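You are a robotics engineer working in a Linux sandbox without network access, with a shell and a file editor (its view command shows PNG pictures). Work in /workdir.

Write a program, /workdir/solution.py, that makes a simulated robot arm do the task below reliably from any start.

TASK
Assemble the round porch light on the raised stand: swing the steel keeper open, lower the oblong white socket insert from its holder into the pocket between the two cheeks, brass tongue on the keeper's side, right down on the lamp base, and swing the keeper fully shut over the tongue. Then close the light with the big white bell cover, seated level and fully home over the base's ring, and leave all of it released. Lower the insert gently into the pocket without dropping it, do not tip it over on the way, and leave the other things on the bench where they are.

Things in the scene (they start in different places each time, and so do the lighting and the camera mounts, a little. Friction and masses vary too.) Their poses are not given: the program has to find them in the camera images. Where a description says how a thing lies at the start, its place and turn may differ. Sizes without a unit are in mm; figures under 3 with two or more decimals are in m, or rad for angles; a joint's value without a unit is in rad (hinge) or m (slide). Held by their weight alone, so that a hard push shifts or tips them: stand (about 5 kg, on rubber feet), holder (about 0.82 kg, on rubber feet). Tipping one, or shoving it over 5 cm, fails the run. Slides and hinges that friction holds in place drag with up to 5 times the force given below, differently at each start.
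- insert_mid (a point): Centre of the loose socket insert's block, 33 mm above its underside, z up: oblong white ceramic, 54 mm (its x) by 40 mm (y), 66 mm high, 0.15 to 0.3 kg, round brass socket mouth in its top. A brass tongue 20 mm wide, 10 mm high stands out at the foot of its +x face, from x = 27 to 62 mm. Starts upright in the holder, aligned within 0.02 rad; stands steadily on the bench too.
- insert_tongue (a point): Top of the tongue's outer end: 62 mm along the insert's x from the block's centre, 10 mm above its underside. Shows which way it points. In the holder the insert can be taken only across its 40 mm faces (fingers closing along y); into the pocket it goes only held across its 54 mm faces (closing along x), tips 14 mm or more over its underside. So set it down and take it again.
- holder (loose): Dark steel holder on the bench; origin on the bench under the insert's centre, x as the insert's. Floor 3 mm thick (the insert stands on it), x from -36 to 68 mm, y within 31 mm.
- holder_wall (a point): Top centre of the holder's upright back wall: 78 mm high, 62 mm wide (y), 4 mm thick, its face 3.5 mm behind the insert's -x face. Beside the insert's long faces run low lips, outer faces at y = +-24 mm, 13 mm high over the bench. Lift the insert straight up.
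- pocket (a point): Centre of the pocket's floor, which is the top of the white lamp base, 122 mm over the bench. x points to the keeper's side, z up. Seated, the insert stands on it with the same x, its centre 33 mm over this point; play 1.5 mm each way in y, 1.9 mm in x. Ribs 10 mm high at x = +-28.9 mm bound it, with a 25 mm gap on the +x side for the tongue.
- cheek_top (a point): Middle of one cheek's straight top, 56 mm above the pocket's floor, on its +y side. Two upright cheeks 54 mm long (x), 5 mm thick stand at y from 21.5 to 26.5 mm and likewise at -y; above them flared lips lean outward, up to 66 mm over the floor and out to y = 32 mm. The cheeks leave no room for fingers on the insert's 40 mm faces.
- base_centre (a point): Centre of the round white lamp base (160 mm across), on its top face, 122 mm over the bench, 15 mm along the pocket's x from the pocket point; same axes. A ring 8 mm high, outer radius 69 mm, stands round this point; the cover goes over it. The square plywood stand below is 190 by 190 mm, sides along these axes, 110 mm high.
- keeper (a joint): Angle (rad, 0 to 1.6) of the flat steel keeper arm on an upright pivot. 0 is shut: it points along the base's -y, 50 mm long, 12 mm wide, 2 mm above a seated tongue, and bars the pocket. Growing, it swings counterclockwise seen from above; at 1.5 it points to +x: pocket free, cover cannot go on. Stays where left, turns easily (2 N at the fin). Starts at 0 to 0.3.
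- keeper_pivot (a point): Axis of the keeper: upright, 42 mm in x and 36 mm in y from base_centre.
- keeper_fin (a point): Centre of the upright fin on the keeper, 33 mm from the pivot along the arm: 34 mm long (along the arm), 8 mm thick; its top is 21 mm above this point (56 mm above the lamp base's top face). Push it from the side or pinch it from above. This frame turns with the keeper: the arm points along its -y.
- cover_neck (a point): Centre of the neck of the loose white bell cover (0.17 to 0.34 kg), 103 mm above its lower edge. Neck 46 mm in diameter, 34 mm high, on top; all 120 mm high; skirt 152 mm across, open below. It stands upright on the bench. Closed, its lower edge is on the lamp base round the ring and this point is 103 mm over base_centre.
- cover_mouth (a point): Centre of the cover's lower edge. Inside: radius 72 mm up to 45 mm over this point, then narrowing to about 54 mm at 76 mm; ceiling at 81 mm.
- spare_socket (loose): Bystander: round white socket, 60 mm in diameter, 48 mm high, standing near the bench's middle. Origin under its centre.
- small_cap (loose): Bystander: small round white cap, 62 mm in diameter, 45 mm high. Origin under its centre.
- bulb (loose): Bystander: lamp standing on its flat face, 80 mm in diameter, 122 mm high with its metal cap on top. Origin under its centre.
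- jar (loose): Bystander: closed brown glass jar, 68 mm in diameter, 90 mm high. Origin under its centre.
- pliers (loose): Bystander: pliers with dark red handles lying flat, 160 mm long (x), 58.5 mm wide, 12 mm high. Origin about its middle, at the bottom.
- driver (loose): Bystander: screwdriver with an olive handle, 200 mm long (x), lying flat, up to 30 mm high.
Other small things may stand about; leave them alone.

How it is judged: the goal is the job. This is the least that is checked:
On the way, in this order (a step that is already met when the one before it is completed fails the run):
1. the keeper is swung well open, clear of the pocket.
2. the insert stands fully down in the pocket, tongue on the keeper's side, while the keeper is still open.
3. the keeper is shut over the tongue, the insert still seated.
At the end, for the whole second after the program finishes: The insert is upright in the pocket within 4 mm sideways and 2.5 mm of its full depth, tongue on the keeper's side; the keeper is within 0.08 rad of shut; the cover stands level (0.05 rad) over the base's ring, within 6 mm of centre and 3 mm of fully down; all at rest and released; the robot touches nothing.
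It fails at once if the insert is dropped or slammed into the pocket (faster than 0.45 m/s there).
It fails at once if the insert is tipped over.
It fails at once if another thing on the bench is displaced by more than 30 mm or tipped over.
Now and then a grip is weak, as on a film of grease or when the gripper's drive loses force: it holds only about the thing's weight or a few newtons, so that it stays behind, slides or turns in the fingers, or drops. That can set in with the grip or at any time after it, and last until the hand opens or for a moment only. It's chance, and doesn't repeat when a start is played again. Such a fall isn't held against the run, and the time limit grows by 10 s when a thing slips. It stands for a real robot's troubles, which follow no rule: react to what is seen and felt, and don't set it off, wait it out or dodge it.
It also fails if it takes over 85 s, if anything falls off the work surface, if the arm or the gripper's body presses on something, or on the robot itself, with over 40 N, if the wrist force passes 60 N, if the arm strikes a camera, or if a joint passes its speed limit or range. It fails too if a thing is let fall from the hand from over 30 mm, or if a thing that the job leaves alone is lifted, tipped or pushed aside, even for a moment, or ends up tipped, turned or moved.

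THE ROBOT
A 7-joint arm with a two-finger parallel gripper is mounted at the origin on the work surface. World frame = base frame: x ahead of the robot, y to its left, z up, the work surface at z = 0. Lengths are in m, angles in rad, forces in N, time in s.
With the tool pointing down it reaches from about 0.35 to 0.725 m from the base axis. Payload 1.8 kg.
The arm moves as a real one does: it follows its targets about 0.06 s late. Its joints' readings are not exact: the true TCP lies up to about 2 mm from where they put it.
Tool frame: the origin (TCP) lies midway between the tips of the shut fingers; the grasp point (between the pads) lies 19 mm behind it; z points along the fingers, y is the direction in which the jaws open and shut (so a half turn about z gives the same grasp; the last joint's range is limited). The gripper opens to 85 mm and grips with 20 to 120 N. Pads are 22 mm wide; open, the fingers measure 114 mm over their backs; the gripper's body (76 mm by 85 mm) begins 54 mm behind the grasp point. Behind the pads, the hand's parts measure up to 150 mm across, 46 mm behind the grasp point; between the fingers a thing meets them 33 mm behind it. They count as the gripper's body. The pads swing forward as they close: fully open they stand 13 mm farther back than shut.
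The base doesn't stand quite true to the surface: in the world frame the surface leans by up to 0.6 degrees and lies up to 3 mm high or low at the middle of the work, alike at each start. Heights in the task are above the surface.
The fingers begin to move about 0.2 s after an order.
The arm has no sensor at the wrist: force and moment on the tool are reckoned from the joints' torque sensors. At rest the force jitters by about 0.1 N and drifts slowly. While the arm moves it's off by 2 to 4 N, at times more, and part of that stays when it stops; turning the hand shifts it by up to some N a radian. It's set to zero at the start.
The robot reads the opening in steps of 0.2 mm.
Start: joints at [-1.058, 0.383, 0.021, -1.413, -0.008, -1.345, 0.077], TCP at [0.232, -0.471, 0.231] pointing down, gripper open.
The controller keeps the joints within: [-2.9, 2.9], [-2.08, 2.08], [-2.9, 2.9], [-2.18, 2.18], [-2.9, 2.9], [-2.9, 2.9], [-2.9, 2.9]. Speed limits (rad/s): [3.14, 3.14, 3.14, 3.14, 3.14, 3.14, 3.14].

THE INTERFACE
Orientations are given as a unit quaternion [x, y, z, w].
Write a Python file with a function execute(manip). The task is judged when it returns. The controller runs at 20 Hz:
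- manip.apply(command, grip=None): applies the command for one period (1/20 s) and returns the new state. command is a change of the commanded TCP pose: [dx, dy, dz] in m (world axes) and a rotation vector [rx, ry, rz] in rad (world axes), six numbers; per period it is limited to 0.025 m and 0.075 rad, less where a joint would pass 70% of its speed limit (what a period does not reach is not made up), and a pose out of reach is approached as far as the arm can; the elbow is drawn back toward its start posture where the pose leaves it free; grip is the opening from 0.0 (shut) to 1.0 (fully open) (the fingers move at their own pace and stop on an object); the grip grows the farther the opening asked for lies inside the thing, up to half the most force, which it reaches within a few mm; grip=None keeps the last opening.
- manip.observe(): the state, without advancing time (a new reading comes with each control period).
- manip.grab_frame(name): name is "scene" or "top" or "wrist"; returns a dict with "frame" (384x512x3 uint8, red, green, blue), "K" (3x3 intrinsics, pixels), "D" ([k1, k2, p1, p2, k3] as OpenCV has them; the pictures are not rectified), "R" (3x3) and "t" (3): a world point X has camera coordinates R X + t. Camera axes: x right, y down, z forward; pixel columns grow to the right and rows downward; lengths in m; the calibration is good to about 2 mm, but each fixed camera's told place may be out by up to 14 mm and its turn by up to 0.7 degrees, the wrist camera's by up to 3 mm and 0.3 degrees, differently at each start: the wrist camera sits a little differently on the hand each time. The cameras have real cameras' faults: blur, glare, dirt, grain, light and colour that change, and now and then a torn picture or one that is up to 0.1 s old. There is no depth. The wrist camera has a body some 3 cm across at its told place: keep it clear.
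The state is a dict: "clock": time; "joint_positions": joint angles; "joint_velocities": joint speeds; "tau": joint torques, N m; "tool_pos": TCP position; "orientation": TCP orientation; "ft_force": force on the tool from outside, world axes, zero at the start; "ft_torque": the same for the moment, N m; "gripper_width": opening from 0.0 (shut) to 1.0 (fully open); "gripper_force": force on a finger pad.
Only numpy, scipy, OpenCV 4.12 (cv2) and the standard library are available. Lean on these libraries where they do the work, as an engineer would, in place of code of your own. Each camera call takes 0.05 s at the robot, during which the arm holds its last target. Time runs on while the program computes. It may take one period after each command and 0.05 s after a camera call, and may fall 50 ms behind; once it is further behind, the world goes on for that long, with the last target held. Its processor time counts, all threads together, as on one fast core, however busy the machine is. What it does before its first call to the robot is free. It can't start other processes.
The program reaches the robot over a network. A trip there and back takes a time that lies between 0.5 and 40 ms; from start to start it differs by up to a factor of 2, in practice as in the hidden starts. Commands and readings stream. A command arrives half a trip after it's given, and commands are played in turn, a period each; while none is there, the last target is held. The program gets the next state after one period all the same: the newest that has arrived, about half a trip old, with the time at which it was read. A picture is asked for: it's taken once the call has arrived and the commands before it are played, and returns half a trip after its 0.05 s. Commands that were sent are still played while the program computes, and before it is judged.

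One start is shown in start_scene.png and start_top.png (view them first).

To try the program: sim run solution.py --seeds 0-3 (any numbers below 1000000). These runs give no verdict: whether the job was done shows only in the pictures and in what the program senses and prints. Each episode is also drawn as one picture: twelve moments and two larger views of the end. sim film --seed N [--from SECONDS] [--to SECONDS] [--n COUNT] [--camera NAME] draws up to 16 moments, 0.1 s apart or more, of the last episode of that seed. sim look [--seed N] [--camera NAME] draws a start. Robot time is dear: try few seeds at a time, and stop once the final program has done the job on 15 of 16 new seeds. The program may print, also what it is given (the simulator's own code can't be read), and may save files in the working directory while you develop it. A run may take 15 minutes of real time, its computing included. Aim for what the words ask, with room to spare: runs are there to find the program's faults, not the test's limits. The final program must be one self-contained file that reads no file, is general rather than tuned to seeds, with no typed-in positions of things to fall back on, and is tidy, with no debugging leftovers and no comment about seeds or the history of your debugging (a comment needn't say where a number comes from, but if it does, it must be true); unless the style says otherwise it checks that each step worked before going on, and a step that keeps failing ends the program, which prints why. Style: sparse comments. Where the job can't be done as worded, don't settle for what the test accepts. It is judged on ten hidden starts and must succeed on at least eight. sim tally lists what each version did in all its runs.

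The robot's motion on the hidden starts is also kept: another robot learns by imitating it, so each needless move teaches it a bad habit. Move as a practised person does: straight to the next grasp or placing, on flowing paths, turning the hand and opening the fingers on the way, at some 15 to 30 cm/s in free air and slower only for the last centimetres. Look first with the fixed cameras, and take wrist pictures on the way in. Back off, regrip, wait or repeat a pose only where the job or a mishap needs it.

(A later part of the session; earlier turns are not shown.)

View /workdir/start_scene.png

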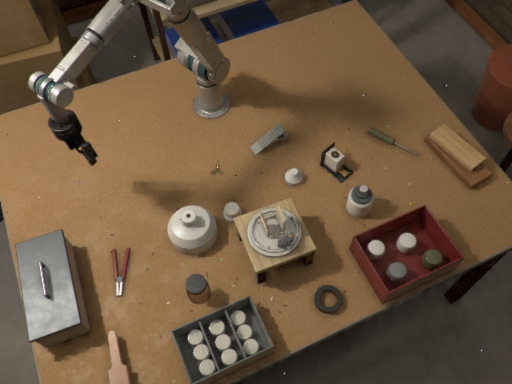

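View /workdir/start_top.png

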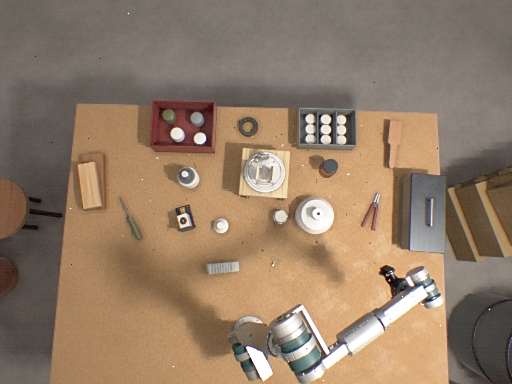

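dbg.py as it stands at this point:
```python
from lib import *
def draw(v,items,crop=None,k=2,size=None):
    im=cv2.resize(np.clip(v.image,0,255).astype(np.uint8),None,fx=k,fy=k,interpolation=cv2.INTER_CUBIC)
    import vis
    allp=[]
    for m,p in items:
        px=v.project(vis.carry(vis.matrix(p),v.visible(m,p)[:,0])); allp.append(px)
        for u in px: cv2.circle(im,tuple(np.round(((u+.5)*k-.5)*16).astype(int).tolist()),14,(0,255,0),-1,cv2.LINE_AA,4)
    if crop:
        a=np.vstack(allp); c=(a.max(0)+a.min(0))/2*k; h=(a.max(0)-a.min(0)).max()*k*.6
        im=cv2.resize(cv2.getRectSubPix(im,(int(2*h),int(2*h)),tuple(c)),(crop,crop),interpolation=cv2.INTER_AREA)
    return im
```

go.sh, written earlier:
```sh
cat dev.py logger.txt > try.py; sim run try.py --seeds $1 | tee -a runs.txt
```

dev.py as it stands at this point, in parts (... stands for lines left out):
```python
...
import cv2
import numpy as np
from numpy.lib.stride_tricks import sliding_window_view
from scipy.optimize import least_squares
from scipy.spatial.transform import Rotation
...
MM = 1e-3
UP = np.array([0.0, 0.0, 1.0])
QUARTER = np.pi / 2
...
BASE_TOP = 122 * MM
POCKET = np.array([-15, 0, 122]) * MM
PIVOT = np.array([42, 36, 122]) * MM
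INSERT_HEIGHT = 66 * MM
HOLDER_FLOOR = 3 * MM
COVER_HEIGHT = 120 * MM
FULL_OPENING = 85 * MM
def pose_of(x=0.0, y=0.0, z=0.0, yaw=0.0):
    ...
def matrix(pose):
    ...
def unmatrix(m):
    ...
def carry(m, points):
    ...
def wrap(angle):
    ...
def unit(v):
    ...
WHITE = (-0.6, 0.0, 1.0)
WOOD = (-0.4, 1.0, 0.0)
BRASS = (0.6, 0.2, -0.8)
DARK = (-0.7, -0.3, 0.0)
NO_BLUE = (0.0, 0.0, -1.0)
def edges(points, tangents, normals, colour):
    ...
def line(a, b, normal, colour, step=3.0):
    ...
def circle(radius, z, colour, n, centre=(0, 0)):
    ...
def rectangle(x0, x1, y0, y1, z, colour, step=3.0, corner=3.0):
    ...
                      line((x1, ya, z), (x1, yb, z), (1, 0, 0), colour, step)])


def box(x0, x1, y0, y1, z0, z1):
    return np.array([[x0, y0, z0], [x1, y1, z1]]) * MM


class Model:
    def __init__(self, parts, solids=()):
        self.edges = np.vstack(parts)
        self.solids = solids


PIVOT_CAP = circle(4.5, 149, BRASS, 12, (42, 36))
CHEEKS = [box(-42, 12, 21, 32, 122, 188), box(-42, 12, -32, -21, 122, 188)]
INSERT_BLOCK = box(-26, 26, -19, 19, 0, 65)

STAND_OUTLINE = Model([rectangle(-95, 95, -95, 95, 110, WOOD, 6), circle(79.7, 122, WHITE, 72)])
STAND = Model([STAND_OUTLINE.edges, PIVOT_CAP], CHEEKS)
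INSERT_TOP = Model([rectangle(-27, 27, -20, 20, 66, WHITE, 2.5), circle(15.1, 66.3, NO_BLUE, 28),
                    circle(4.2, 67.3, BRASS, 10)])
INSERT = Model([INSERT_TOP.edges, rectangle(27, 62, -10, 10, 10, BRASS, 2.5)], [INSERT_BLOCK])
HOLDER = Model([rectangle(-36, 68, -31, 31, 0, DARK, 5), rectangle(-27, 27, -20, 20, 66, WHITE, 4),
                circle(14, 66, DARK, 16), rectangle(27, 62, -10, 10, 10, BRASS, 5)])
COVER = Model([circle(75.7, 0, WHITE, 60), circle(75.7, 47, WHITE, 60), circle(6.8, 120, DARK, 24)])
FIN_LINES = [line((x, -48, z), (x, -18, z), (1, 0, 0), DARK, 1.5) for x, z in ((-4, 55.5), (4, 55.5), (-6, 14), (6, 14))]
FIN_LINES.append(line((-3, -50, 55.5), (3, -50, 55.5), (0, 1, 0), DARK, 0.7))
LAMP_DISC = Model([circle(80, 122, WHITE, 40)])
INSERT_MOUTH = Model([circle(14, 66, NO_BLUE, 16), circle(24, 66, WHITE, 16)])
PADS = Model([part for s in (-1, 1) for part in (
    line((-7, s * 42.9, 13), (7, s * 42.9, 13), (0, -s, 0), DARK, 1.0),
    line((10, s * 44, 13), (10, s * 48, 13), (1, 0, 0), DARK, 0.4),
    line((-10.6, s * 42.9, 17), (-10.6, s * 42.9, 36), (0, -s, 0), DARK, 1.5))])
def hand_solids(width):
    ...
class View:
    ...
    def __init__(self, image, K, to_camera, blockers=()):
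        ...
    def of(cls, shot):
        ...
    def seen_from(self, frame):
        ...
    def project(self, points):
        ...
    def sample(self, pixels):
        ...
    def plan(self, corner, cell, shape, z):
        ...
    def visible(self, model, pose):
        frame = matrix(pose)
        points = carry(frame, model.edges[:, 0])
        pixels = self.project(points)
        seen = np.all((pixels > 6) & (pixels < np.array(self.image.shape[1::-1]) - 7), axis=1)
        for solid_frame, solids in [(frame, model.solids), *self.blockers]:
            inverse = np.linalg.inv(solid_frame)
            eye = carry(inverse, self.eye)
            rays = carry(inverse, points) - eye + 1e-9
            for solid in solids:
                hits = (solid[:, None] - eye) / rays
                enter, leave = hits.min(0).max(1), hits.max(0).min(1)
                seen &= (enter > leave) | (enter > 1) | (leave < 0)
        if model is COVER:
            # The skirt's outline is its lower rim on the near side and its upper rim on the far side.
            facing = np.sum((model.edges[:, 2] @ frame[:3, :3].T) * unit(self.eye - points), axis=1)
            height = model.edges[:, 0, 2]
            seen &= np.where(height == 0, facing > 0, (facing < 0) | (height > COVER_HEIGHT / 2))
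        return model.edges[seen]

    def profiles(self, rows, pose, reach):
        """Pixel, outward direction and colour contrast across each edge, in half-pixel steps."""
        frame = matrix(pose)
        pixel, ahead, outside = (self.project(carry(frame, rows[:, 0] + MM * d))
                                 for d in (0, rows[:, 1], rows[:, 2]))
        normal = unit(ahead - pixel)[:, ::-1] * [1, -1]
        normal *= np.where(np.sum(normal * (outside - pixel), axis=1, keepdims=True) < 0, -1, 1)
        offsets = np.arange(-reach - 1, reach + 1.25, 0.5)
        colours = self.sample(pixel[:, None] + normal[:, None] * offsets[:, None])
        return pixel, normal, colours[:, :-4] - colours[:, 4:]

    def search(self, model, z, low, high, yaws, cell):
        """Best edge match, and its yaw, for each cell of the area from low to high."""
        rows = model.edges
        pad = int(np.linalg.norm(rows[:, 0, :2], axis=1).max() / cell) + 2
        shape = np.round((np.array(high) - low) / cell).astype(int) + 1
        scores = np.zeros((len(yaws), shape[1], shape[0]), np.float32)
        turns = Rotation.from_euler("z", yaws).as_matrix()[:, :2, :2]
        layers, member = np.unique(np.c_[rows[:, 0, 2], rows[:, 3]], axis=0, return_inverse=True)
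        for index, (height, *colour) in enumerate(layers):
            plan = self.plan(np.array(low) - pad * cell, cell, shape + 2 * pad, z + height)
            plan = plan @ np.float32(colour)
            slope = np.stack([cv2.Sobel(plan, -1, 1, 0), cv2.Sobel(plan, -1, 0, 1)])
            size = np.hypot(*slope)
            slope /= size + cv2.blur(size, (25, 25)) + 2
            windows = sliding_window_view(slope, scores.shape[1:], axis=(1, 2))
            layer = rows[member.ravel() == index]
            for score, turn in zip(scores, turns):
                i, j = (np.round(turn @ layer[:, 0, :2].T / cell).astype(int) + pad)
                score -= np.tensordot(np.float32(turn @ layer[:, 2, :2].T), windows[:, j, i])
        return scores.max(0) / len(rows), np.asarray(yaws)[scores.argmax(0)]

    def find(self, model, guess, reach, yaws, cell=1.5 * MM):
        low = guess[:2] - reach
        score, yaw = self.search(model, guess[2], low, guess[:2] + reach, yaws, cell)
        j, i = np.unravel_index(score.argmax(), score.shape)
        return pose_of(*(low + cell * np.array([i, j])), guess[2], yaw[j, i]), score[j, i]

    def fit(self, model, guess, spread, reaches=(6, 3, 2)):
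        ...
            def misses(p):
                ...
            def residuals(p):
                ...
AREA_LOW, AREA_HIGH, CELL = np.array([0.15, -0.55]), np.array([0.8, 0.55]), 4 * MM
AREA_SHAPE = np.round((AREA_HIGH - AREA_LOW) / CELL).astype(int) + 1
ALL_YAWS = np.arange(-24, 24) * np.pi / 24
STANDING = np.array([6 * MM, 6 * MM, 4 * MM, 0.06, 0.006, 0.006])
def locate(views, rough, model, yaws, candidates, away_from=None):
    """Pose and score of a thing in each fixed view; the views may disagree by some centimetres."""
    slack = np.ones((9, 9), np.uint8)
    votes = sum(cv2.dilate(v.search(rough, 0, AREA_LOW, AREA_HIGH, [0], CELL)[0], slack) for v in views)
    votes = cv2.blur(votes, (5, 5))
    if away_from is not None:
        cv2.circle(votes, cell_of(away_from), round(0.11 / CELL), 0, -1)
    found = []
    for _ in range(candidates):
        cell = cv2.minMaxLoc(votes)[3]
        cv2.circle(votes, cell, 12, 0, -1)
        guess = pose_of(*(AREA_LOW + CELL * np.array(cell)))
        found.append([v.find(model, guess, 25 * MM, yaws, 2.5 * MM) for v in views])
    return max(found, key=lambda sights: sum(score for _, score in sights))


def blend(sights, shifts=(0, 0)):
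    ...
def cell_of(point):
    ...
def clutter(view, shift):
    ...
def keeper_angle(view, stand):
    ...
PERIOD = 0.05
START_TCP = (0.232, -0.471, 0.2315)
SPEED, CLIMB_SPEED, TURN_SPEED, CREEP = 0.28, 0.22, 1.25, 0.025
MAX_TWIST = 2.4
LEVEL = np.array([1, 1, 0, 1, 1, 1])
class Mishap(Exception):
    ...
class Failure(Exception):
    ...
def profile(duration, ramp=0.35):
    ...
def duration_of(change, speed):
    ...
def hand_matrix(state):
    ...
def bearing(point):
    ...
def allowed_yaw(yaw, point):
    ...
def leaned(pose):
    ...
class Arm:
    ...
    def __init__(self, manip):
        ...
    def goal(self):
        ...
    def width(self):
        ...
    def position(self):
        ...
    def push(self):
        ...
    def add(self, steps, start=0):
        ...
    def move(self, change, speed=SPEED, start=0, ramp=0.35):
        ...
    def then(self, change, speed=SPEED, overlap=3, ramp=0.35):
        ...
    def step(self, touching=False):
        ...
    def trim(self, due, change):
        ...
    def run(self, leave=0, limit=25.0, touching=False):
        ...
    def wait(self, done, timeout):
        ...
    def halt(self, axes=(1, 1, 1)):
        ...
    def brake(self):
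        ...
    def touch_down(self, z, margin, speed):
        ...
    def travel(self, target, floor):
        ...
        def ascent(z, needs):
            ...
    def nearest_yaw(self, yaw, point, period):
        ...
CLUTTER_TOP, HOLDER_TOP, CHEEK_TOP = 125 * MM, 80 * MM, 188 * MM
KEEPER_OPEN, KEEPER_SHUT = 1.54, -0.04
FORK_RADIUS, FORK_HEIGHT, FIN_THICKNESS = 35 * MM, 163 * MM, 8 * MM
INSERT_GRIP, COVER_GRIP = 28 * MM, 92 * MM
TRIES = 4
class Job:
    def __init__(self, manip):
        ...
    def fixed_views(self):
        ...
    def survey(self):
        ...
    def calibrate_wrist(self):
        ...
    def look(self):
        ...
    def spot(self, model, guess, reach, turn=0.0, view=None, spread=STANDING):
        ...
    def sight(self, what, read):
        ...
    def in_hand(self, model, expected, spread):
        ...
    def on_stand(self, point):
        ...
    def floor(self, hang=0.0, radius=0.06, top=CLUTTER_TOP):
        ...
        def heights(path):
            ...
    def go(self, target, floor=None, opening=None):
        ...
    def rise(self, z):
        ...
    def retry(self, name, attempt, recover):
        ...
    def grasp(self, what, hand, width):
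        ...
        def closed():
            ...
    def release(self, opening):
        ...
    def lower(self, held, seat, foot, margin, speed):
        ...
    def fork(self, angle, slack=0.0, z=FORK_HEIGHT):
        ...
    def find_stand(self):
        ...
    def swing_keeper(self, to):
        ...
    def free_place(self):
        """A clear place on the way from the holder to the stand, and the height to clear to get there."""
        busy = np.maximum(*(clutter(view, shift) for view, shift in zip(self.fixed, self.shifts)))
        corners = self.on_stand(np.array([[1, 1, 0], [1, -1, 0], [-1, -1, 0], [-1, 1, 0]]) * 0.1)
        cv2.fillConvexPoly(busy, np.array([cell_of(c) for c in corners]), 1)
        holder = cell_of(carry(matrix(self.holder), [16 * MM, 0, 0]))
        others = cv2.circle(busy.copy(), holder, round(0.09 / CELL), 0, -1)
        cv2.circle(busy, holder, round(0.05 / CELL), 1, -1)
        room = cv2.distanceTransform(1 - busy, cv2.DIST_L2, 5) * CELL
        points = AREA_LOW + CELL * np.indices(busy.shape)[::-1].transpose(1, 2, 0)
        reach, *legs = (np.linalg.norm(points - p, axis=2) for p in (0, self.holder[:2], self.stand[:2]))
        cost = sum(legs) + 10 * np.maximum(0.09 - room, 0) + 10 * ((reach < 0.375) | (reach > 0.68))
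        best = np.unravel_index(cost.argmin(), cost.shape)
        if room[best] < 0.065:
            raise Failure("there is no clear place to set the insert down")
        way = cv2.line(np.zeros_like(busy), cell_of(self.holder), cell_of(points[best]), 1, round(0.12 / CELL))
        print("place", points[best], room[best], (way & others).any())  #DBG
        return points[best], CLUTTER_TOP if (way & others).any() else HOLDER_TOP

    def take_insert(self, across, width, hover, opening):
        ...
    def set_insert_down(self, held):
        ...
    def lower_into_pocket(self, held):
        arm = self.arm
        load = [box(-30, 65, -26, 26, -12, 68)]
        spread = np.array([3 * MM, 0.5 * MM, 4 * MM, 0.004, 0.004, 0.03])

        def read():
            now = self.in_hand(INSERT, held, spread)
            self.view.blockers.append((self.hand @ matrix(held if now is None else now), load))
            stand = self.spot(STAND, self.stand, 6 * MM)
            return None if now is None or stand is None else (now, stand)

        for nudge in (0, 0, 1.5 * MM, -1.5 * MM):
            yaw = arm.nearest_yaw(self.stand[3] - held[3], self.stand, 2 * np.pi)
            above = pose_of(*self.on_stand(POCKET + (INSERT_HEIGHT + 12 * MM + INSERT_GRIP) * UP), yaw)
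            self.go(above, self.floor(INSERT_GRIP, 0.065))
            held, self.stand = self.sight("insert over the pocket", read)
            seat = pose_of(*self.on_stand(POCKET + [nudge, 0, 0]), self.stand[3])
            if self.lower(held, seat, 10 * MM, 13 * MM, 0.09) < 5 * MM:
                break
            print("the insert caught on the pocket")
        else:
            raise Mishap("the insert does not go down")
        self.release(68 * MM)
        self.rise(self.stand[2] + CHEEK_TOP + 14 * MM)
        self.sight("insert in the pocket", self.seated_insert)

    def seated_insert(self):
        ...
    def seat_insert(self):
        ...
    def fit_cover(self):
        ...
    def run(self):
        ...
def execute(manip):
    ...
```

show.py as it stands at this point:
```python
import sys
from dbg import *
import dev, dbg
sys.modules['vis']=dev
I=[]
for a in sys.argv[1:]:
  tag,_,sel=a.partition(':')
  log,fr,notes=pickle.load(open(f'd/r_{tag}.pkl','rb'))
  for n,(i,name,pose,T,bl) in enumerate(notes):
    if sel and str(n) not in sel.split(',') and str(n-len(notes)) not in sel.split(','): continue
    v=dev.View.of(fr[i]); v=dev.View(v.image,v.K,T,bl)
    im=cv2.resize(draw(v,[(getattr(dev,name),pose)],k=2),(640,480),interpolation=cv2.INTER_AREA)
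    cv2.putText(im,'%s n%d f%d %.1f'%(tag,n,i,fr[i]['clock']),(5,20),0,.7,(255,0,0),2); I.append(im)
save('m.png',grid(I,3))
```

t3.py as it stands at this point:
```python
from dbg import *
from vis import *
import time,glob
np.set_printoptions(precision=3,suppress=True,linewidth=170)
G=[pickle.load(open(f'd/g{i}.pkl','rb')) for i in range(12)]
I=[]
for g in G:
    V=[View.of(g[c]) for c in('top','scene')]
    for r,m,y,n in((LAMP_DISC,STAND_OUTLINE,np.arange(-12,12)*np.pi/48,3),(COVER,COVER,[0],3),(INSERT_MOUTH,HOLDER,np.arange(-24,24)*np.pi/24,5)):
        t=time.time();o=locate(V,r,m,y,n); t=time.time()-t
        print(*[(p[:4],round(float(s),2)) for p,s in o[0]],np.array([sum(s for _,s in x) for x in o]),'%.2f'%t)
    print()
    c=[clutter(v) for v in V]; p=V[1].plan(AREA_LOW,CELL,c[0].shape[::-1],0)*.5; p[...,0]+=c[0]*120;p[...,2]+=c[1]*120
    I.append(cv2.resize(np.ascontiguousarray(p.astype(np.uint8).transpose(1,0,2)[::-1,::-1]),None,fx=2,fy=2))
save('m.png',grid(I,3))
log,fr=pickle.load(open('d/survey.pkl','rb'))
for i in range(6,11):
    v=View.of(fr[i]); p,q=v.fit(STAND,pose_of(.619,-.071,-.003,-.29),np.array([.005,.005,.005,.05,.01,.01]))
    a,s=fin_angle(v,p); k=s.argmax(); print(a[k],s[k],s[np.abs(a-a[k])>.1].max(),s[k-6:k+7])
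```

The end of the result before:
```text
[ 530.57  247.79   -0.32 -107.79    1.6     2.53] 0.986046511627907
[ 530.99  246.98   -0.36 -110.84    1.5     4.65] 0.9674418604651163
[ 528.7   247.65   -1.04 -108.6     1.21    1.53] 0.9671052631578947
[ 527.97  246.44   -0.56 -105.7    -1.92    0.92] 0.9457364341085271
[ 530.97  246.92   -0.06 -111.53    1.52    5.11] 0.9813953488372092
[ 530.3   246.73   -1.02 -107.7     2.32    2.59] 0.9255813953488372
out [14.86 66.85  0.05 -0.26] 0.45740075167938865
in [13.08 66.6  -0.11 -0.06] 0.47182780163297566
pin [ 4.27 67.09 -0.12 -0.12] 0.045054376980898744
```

```bash
cd /workdir; cat >> t5.py <<'E'
x=np.array([26.3,19.3,68.7])
for it in range(3):
    mk=lambda x:np.vstack([line((-22,s*x[1],x[2]),(22,s*x[1],x[2]),(0,s,0),(0,.3,.7),2) for s in(-1,1)]+[line((s*x[0],-15,x[2]),(s*x[0],15,x[2]),(s,0,0),(0,.3,.7),2) for s in(-1,1)])
    obs=[]
    for v,p in zip(V,P):
        rows=mk(x);px,n,con=v.profiles(rows,p,3);k=np.einsum('nkc,nc->nk',con,rows[:,3]).argmax(1)/2-3;obs.append((px+n*k[:,None],n))
    f=lambda x:np.concatenate([((v.project(carry(matrix(p),mk(x)[:,0]))-t)*n).sum(1) for v,p,(t,n) in zip(V,P,obs)])
    s=least_squares(f,x,loss='cauchy',f_scale=.5);x=s.x
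print(x-[0,0,3],np.median(np.abs(s.fun)))
# stand: multi-view size and height
V=[]
for i in range(6,12):
    v=View.of(fr[i]); hand=np.linalg.inv(v.to_camera)@mount
    V.append(View(v.image,v.K,true@np.linalg.inv(hand),[(hand,hand_solids(fr[i]['s']['gripper_width']*.085))]))
p=pose_of(.619,-.0702,0,-.294)
for nm,mk,x in (('sq',lambda x:rectangle(-95,95,-95,95,0,WOOD,4)*np.array([[x[0]/95,x[0]/95,1],[1,1,1],[1,1,1],[1,1,1]])+np.array([[x[2],x[3],x[1]],[0,0,0],[0,0,0],[0,0,0]])*1e-3,[95,106,0,0]),('disc',lambda x:circle(x[0],x[1],WHITE,90,x[2:]),[79.7,118,0,0]),('cap',lambda x:circle(x[0],x[1],BRASS,20,x[2:]),[4.5,146,42,36])):
  x=np.array(x,float)
  for it in range(4):
    obs=[]
    for v in V:
        rows=mk(x);px,n,con=v.profiles(rows,p,4);c=np.einsum('nkc,nc->nk',con,rows[:,3]);k=c.argmax(1)/2-4
        vis_=v.visible(Model([rows]),p); ok=(rows[:,None,0]==vis_[None,:,0]).all(2).any(1)&(c.max(1)>6)
        obs.append((px+n*k[:,None],n*ok[:,None]))
    f=lambda x:np.concatenate([((v.project(carry(matrix(p),mk(x)[:,0]))-t)*n).sum(1) for v,(t,n) in zip(V,obs)])
    s=least_squares(f,x,loss='cauchy',f_scale=1);x=s.x
  print(nm,x,np.median(np.abs(s.fun)))
E
python3 t5.py | tail -4
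```

```text
[26.26 19.79 64.81] 0.5195500588280009
sq [ 95.44 102.76  -0.65   0.04] 0.4875236882476312
disc [ 80.23 115.94  -0.59  -0.44] 0.48661567657261096
cap [  4.59 142.04  41.63  35.77] 0.04485914323083169
```

```bash
cd /workdir; python3 - <<'E'
s=open('dev.py').read()
a=s.index("INSERT_TOP = ");b=s.index("HOLDER = ")
s=s[:a]+'''MOUTH = np.vstack([circle(15.0, 66.8, NO_BLUE, 28), circle(4.25, 67.1, BRASS, 16)])
TONGUE = np.vstack([line((30, s * 10, 10), (60, s * 10, 10), (0, s, 0), BRASS, 2) for s in (-1, 1)]
                   + [line((62, -8, 10), (62, 8, 10), (1, 0, 0), BRASS, 2)])
INSERT_TOP = Model([MOUTH, rectangle(-26.4, 26.4, -19.6, 19.6, 65, WHITE)])
INSERT = Model([INSERT_TOP.edges, TONGUE], [INSERT_BLOCK])
INSERT_HELD = Model([MOUTH, TONGUE], [INSERT_BLOCK])
'''+s[b:]
s=s.replace("circle(4.5, 149, BRASS","circle(4.5, 148, BRASS")
s=s.replace("self.in_hand(INSERT, held, spread)","self.in_hand(INSERT_HELD, held, spread)")
s=s.replace("4 * MM, 0.004, 0.004, 0.03])","2 * MM, 0.004, 0.004, 0.01])")
s=s.replace("]]) * 0.1)","]]) * 0.105)").replace("np.maximum(0.09 - room","np.maximum(0.08 - room")
open('dev.py','w').write(s)
E
cat > t6.py <<'E'
from dbg import *
import dev,sys
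from dev import *
sys.modules['vis']=dev
np.set_printoptions(precision=1,suppress=True,linewidth=170)
for tag in ('8048','a3b6','1d1c'):
    log,fr,notes=pickle.load(open(f'd/r_{tag}.pkl','rb')); done=set()
    for i,name,pose,T,bl in notes:
        v=View.of(fr[i]); v=View(v.image,v.K,T,bl)
        if name!='INSERT' or i in done: continue
        done.add(i)
        if abs(pose[0])<.05:
            v.blockers=[(np.eye(4),hand_solids(.0532))]; p0,s=v.find(INSERT_HELD,pose_of(0,0,-.022,QUARTER),.01,[QUARTER],.0015)
            p,q=v.fit(INSERT_HELD,p0,np.array([3 * MM, 0.5 * MM, 2 * MM, 0.004, 0.004, 0.01]))
        else: p,q=v.fit(INSERT,pose,STANDING)
        print(tag,p*1e3,round(q,2))
E
python3 t6.py
```

```text
8048 [ 531.   246.8    1.3 -111.2  -10.2    7.8] 0.96
8048 [ 620.   126.5   -0.9 -293.4   -1.8    1. ] 0.92
8048 [   1.4    0.5  -20.  1569.    -0.1   -8.6] 0.35
a3b6 [ 530.6  246.7    0.2 -110.2  -11.8    8.4] 0.95
a3b6 [ 627.1  126.7   -0.6 -291.6   -1.1    2. ] 0.86
a3b6 [   6.2   -0.3  -18.5 1566.5    2.5  -30. ] 0.7
a3b6 [   6.5    0.   -18.1 1566.8   -0.6  -30.6] 0.68
a3b6 [   6.4   -0.1  -18.3 1566.1    2.9  -30.5] 0.67
1d1c [ 454.3 -239.2   -0.8   57.9   -7.     4.9] 0.96
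1d1c [ 558.6 -343.8   -1.9  249.8    2.5    1.2] 0.87
1d1c [   1.    -0.2  -21.1 1570.9    2.1    5.1] 0.67
1d1c [   0.9   -0.2  -21.2 1570.9    2.2    5.9] 0.67
1d1c [   0.9   -0.2  -21.2 1570.9    2.     6. ] 0.65
```

```bash
cd /workdir; python3 - <<'E'
s=open('dev.py').read()
s=s.replace('''    def __init__(self, parts, solids=()):
        self.edges = np.vstack(parts)
        self.solids = solids
''','''    """Edges of a thing; the near ones count only where they face the camera, the far ones elsewhere."""

    def __init__(self, parts, solids=(), near=(), far=()):
        groups = [(part, side) for side, group in ((0, parts), (1, near), (-1, far)) for part in group]
        self.edges = np.vstack([part for part, _ in groups])
        self.sides = np.concatenate([np.full(len(part), side) for part, side in groups])
        self.solids = solids

    def outline(self, pose, eye):
        eye = carry(np.linalg.inv(matrix(pose)), eye)
        return self.edges[self.sides * np.sum(self.edges[:, 2] * (eye - self.edges[:, 0]), axis=1) >= 0]
''')
a=s.index("TONGUE = ");b=s.index("INSERT_TOP = ")
s=s[:a]+s[b:]
s=s.replace('''class Model:''','''def tongue(z):
    return np.vstack([line((30, s * 10, z), (60, s * 10, z), (0, s, 0), BRASS, 2) for s in (-1, 1)]
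                     + [line((62, -8, z), (62, 8, z), (1, 0, 0), BRASS, 2)])


class Model:''')
s=s.replace("[INSERT_TOP.edges, TONGUE]","[INSERT_TOP.edges, tongue(10)]").replace("Model([MOUTH, TONGUE], [INSERT_BLOCK])","Model([MOUTH], [INSERT_BLOCK], near=[tongue(0)], far=[tongue(10)])")
s=s.replace("Model([circle(75.7, 0, WHITE, 60), circle(75.7, 47, WHITE, 60), circle(6.8, 120, DARK, 24)])","Model([circle(6.8, 120, DARK, 24)], near=[circle(75.7, 0, WHITE, 60)], far=[circle(75.7, 47, WHITE, 60)])")
a=s.index("        if model is COVER:");b=s.index("    def profiles")
s=s[:a]+"        return rows[seen]\n\n"+s[b:]
s=s.replace('''        frame = matrix(pose)
        points = carry(frame, model.edges[:, 0])''','''        frame, rows = matrix(pose), model.outline(pose, self.eye)
        points = carry(frame, rows[:, 0])''')
s=s.replace("def search(self, model, z,","def search(self, rows, z,").replace("        rows = model.edges\n","")
s=s.replace("self.search(model, guess[2]","self.search(model.outline(guess, self.eye), guess[2]").replace("v.search(rough, 0","v.search(rough.edges, 0")
open('dev.py','w').write(s)
E
python3 t6.py
cat > t7.py <<'E'
from dbg import *
import dev,sys
from dev import *
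G=[pickle.load(open(f'd/g{i}.pkl','rb')) for i in range(12)]
I=[]
for g in G:
    class M:
        def grab_frame(s,n): return g[n]
    j=Job.__new__(Job); j.manip=M(); j.survey()
    c=j.stand; j.shifts=[pose_of(*(c-p)[:2]) for p,s in j.sights['stand']]; j.holder=blend(j.sights['holder'],j.shifts)
    print([[round(float(s),2) for _,s in x] for x in j.sights.values()],end=' ')
    pl,top=j.free_place()
    c=[clutter(v,s) for v,s in zip(j.fixed,j.shifts)]; p=j.fixed[0].plan(AREA_LOW-j.shifts[0][:2],CELL,AREA_SHAPE,0)*.5; p[...,0]+=c[0]*120;p[...,2]+=c[1]*120
    cv2.circle(p,cell_of(pl),18,(0,255,0),1)
    I.append(cv2.resize(np.ascontiguousarray(p.astype(np.uint8).transpose(1,0,2)[::-1,::-1]),None,fx=2,fy=2))
save('m.png',grid(I,3))
E
python3 t7.py
```

View /workdir/m.png

```text
8048 [ 531.   246.8    1.3 -111.2  -10.2    7.8] 0.96
8048 [ 620.   126.5   -0.9 -293.4   -1.8    1. ] 0.92
8048 [  -2.3   -0.1  -18.7 1571.4   -3.7   13.9] 0.72
a3b6 [ 530.6  246.7    0.2 -110.2  -11.8    8.4] 0.95
a3b6 [ 627.1  126.7   -0.6 -291.6   -1.1    2. ] 0.86
a3b6 [   0.9   -0.1  -21.3 1570.3   -2.4   17. ] 0.91
a3b6 [   1.    -0.1  -21.4 1571.2   -1.8   15.2] 0.87
a3b6 [   1.    -0.   -21.4 1571.1   -2.2   14.4] 0.84
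1d1c [ 454.3 -239.2   -0.8   57.9   -7.     4.9] 0.96
1d1c [ 558.6 -343.8   -1.9  249.8    2.5    1.2] 0.87
1d1c [   0.2   -0.1  -21.5 1573.1    0.1   12.5] 0.89
1d1c [   0.1   -0.1  -21.5 1573.     0.5   13.9] 0.88
1d1c [   0.1   -0.1  -21.5 1572.9    0.6   13.7] 0.85
[[0.73, 0.7], [0.51, 0.42], [0.76, 0.7]] place [0.602 0.134] 0.08150079 True
[[0.72, 0.73], [0.43, 0.59], [0.75, 0.71]] place [ 0.37  -0.198] 0.0807876 True
[[0.74, 0.7], [0.5, 0.52], [0.76, 0.75]] place [0.526 0.222] 0.07676279 False
[[0.73, 0.7], [0.51, 0.54], [0.76, 0.68]] 
Traceback (most recent call last):
  File "/workdir/t7.py", line 12, in <module>
    pl,top=j.free_place()
           ~~~~~~~~~~~~^^
  File "/workdir/dev.py", line 701, in free_place
    raise Failure("there is no clear place to set the insert down")
dev.Failure: there is no clear place to set the insert down
```

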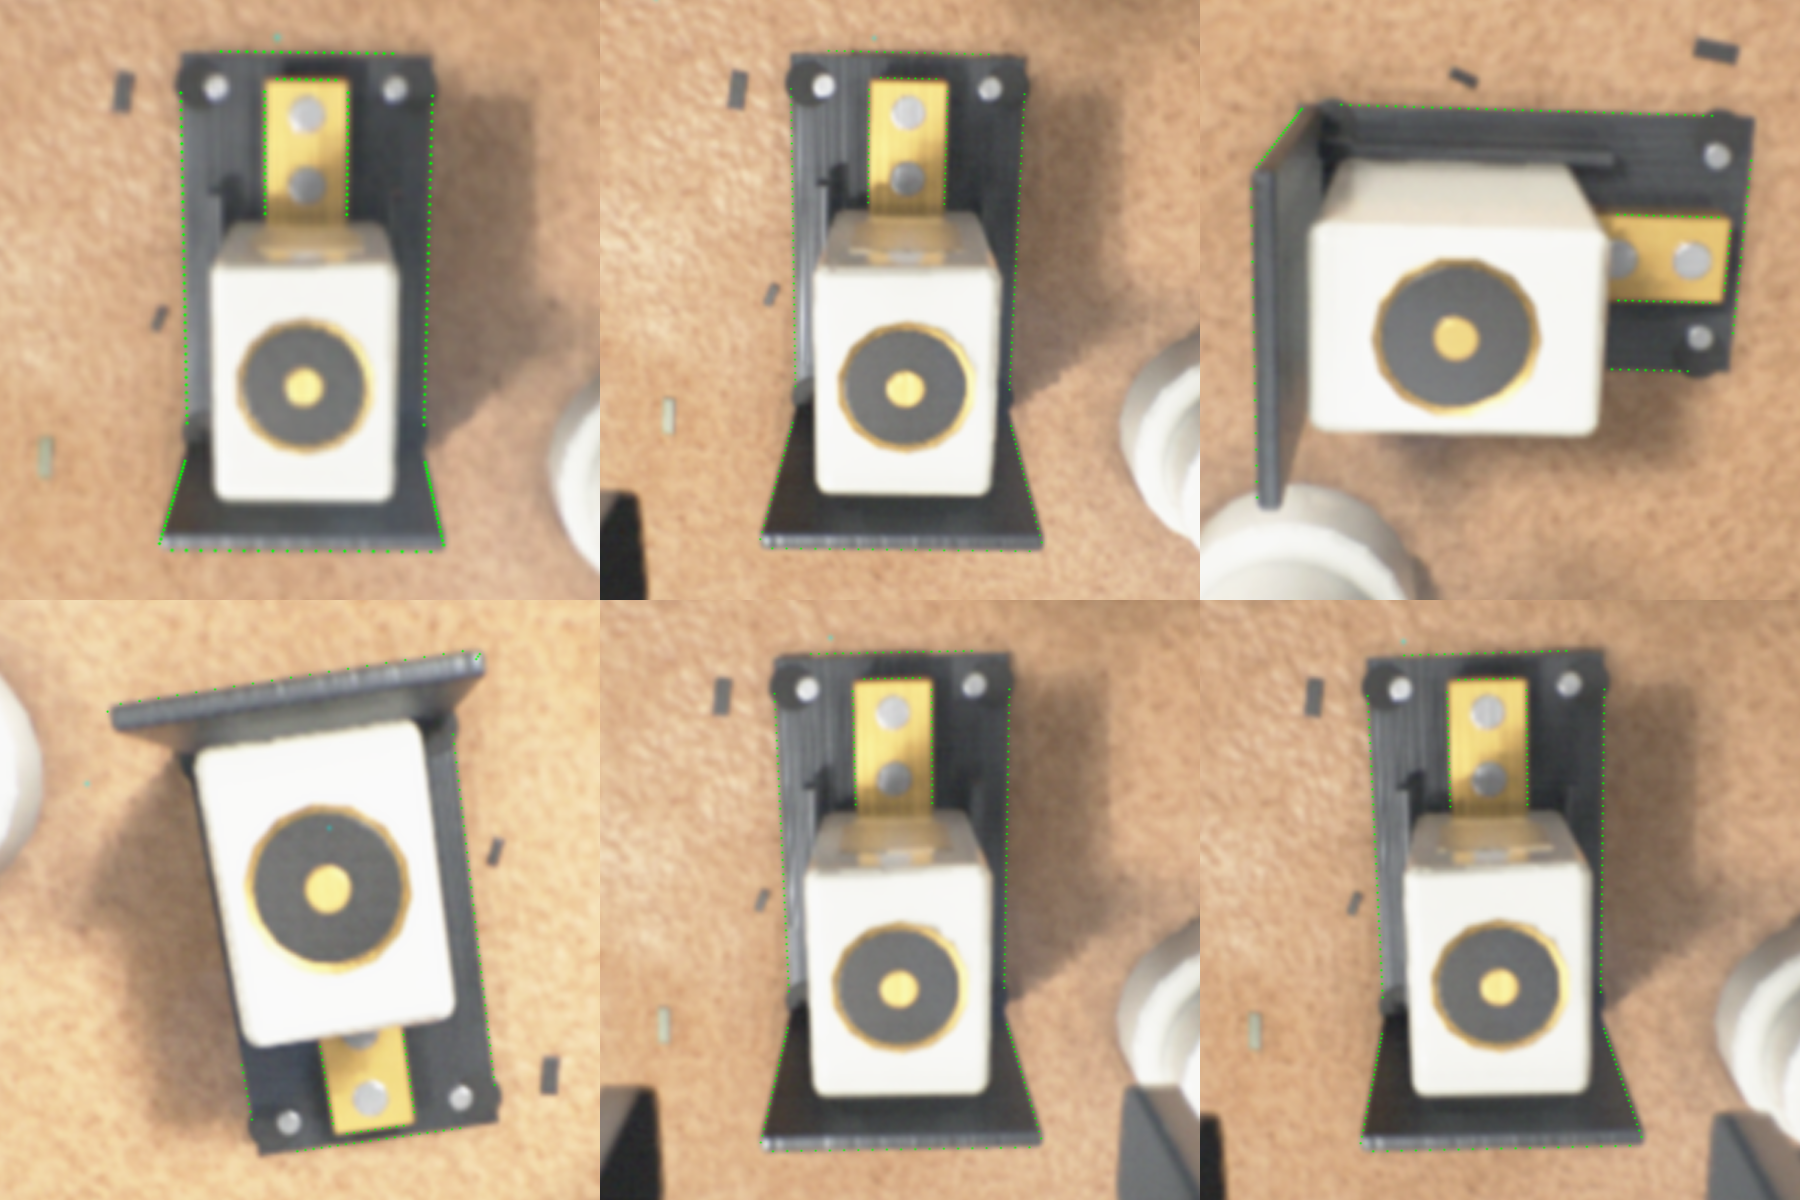

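```bash
cd /workdir; sed -i 's/10 \* ((reach < 0.375) | (reach > 0.68))/10 * ((reach < 0.375) | (reach > 0.68) | (room < 0.068))/; s/if room\[best\] < 0.065:/if cost[best] > 10:/' dev.py; python3 t7.py
```

View /workdir/m.png

```text
[[0.73, 0.7], [0.51, 0.42], [0.76, 0.7]] place [0.602 0.134] 0.08150079 True
[[0.72, 0.73], [0.43, 0.59], [0.75, 0.71]] place [ 0.37  -0.198] 0.0807876 True
[[0.74, 0.7], [0.5, 0.52], [0.76, 0.75]] place [0.526 0.222] 0.07676279 False
[[0.73, 0.7], [0.51, 0.54], [0.76, 0.68]] place [ 0.542 -0.33 ] 0.079937994 False
[[0.74, 0.73], [0.48, 0.53], [0.76, 0.69]] place [0.434 0.046] 0.0815752 True
[[0.72, 0.71], [0.51, 0.52], [0.73, 0.7]] place [ 0.37  -0.242] 0.079937994 True
[[0.72, 0.68], [0.55, 0.5], [0.78, 0.72]] place [0.354 0.222] 0.08158759 True
[[0.69, 0.7], [0.51, 0.53], [0.75, 0.67]] place [ 0.346 -0.194] 0.08072559 True
[[0.71, 0.62], [0.52, 0.49], [0.74, 0.7]] place [0.39 0.03] 0.08230079 True
[[0.65, 0.69], [0.45, 0.52], [0.74, 0.66]] place [ 0.358 -0.118] 0.0807876 True
[[0.58, 0.71], [0.44, 0.54], [0.28, 0.72]] place [0.618 0.13 ] 0.08072559 False
[[0.73, 0.71], [0.56, 0.39], [0.76, 0.62]] place [0.494 0.234] 0.082362786 False
```

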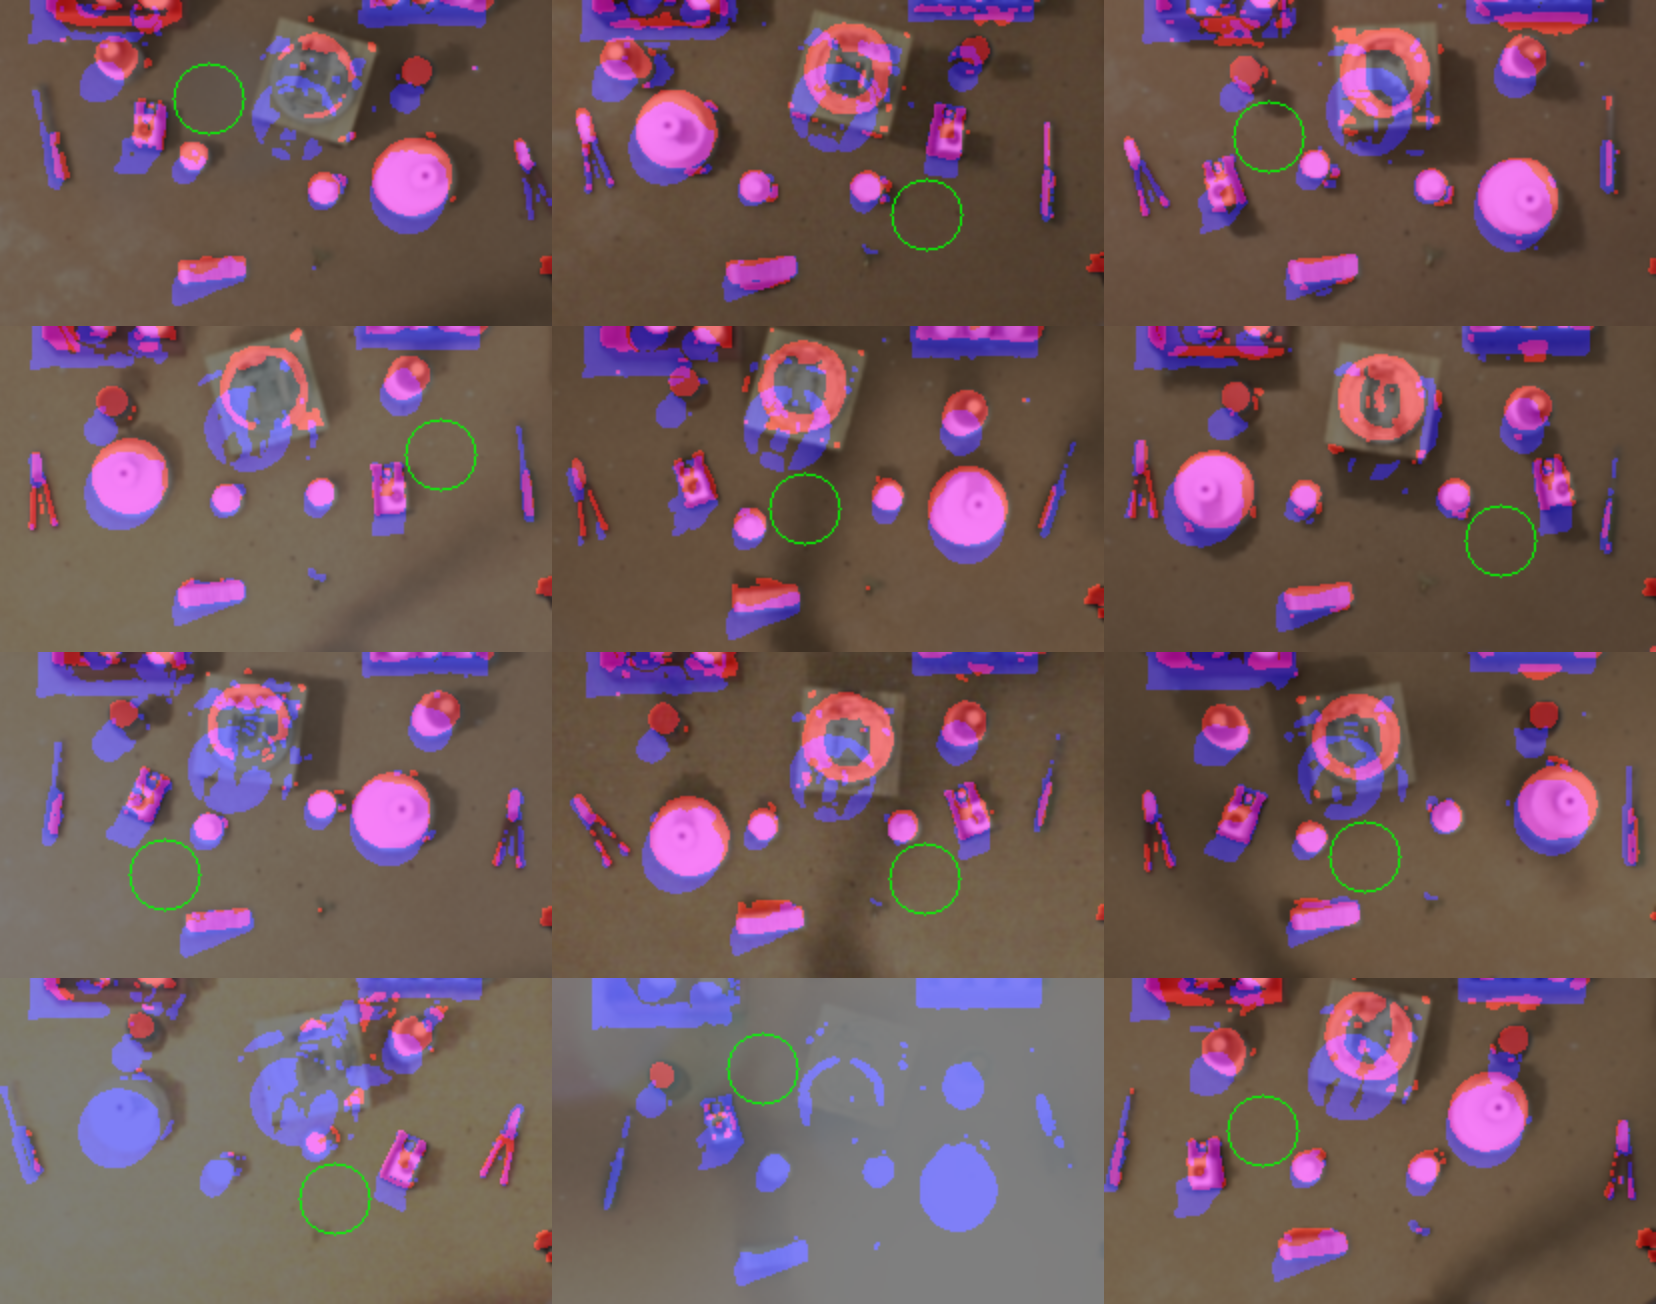

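```bash
cd /workdir; python3 - <<'E'
s=open('dev.py').read()
a=s.index("        corners = self.on_stand(");b=s.index("        holder = cell_of")
s=s[:a]+'''        corners = self.on_stand(np.array([[x, y, 110] for x in (-103, 103) for y in (-103, 103)]) * MM)
        hidden = [v.eye + (c - v.eye) * v.eye[2] / (v.eye[2] - c[2]) for v in self.fixed for c in corners]
        cv2.fillConvexPoly(busy, cv2.convexHull(np.array([cell_of(c) for c in [*corners, *hidden]])), 1)
'''+s[b:]
s=s.replace("holder, round(0.09 / CELL)","holder, round(0.105 / CELL)")
open('dev.py','w').write(s)
E
sh go.sh 0-2
```

```text
seed 0: ran (18.07 s, 0.44 s of it while the program computed)
  peaks (forces smoothed over 0.04 s; joint_speed as a share of its limit): {'wrist_N': 22.93, 'joint_speed': 0.37}
  printed:
    pads [-1.1 -1.8  1.5  1.5  0.   0.2] 0.9864864864864865 [ 75.3  -0.3 143.7]
    3.16 spot STAND_OUTLINE [ 619.6  -70.3   -4.7 -296.7   -7.    11.3] [ 5.3  0.2 -4.7 30.5] 0.45 0.9
    keeper 0.2799999999999998 brass [36.  1.  0.  2.]
    place [0.622 0.138] 0.08150079 False
    swing lag 1.2 1.6129816509783268
    6.42 spot STAND [ 618.1  -69.9   -5.5 -297.6   -0.8    4.6] [-1.5  0.4 -0.8 -0.9] 0.43 0.72
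    keeper 1.459999999999999
    8.23 spot INSERT [ 530.5  246.7    0.7 -106.8   -4.9    4.7] [-2.2 -2.8  0.7 24.1] 0.72 0.96
    grasp insert 39.2 62 [-0.5 -0.4 -0.6]
    set down -0.7
    13.44 spot INSERT [ 622.5  135.    -1.  -299.7   -1.2    0.5] [ 0.5 -3.   1.2 -2.9] 0.69 0.89
    grasp insert 53.0 66 [-0.5  0.6 -2.6]
    16.15 spot INSERT_HELD [  -0.4   -0.1  -25.3 1571.9   -2.1   16.3] [-0.4 -0.1  2.7  1.1] 0.65 0.84
    16.15 spot STAND [ 618.9  -71.1   -5.2 -292.8   -2.8    4.2] [-0.7 -0.8 -0.5  4. ] 0.49 0.83
    lower short 59.3 [ 0.2  0.7 59.3]
    the insert caught on the pocket
    stopped: the hand ran into something
    LOG 9a58
seed 1: ran (33.16 s, 2.36 s of it while the program computed)
  peaks (forces smoothed over 0.04 s; joint_speed as a share of its limit): {'wrist_N': 8.18, 'joint_speed': 0.38}
  printed:
    pads [-0.7  0.9  1.   0.4  0.  -0. ] 1.0 [ 75.3  -0.5 143.8]
    5.42 spot STAND_OUTLINE [644.2  11.   -4.9 264.1  -3.6   6.3] [ 1.7 -6.3 -4.9  2.3] 0.51 0.8
    keeper 0.06999999999999992 brass [35.  1.  1.  2.]
    place [ 0.554 -0.334] 0.081513196 False
    swing lag 0.5 1.0455307736992836
    8.62 spot STAND [643.   11.1  -4.1 263.6   0.9   3.1] [-1.2  0.1  0.8 -0.6] 0.38 0.78
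    keeper 1.2499999999999993
    10.53 spot INSERT [ 454.2 -239.2   -0.5   57.8   -4.1    4.8] [-1.8 -5.  -0.5 57.8] 0.72 0.95
    grasp insert 39.2 64 [ 0.1 -0.7 -0.1]
    set down -0.2
    15.63 spot INSERT [ 554.2 -336.2   -1.8  273.2    5.2   -1.2] [ 0.2 -2.2  1.7  9. ] 0.67 0.85
    grasp insert 53.0 65 [ 0.   0.2 -2.6]
    18.83 spot INSERT_HELD [  -0.7   -0.2  -25.4 1571.1    1.7    8.3] [-0.7 -0.2  2.6  0.3] 0.66 0.89
    18.83 spot STAND [644.3   9.3  -5.4 269.4   1.3  -2.3] [ 0.1 -1.7 -0.5  5.2] 0.48 0.93
    lower short 4.0 [ 0.5 -0.2  4. ]
    20.89 spot INSERT_TOP [630.8   4.7 119.8 244.4   0.3  -1.6] [  0.9  -0.9   3.2 -24.9] 0.62 0.65
    swing lag 1.3 0.8080038809612233
    25.14 spot STAND [644.8  10.2  -4.4 266.   -8.1   2.6] [ 0.5  0.9  1.  -3.3] 0.55 0.77
    keeper 0.019999999999999934
    26.80 spot COVER [491.3 273.4  -0.2   0.   -2.4  14.8] [-2.2 -0.7 -0.2  0. ] 0.83 1.0
    grasp cover 44.5 47 [ 0.4 -1.2 -0.3]
    29.95 spot COVER [ -1.7   0.8 -91.5  -0.   16.3   6.9] [-1.7  0.8  0.5 -0. ] 0.5 0.73
    lower short 5.9 [-0.  -1.1  5.9]
    31.81 spot COVER [  644.4     8.8   122.4 -1341.6    10.2     4.9] [ 0.1 -0.8  5.8 -0.1] 0.58 0.71
    LOG 70d4
seed 2: ran (21.43 s, 1.65 s of it while the program computed)
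  peaks (forces smoothed over 0.04 s; joint_speed as a share of its limit): {'wrist_N': 16.34, 'joint_speed': 0.38}
  printed:
    pads [-1.8 -1.6 -0.1 -1.3  0.  -0.1] 1.0 [ 75.3  -0.5 143.8]
    4.47 spot STAND_OUTLINE [ 630.2  -51.3   -4.6 -248.    -3.4    3.2] [-0.9 -6.6 -4.6 13.8] 0.57 0.78
    keeper 0.18999999999999986 brass [43.  0.  1.  3.]
    place [ 0.37  -0.206] 0.079938 False
    swing lag 11.4 2.6449142378987744
    8.03 spot STAND [ 630.5  -50.8   -4.4 -248.3   -1.9    1.9] [ 0.3  0.5  0.2 -0.3] 0.37 0.86
    keeper 1.3799999999999992
    9.59 spot INSERT [ 518.2 -246.     0.1 -149.4   -5.3    3.7] [  0.5  -0.9   0.1 -18.5] 0.72 0.93
    grasp insert 39.2 63 [-0.1  0.1  0.1]
    set down -0.8
    14.85 spot INSERT [ 369.4 -206.8   -2.8 -247.8    6.5    4.9] [-0.6 -0.8  0.1  0.2] 0.71 0.81
    grasp insert 53.0 62 [-0.2 -0.4 -0.9]
    17.86 spot INSERT_HELD [  -0.9   -0.5  -27.1 1570.7    6.7   12.8] [-0.9 -0.5  0.9 -0.1] 0.67 0.67
    17.86 spot STAND [ 629.9  -52.2   -5.1 -249.5   -0.     1.5] [-0.3 -0.9 -0.5 -1.4] 0.47 0.68
    lower short 3.6 [ 0.5 -0.8  3.6]
    19.97 spot INSERT_TOP [ 616.3  -50.6  120.7 -242.9   -0.2   -1.6] [ 1.  -1.9  3.8  6.6] 0.6 0.51
    19.97 spot INSERT_TOP [ 616.3  -50.4  119.8 -235.    -0.1   -2.6] [ 1.  -1.7  2.9 14.5] 0.59 0.44
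    19.97 spot INSERT_TOP [ 616.3  -50.3  120.3 -237.6    0.1   -3. ] [ 0.9 -1.7  3.4 11.9] 0.58 0.47
    stopped: the wrist camera does not show the insert in the pocket as expected
    LOG 7469
seed 0 drawn, picture: /workdir/pics/film_20_0.png
seed 1 drawn, picture: /workdir/pics/film_20_1.png
seed 2 drawn, picture: /workdir/pics/film_20_2.png
3 run
```

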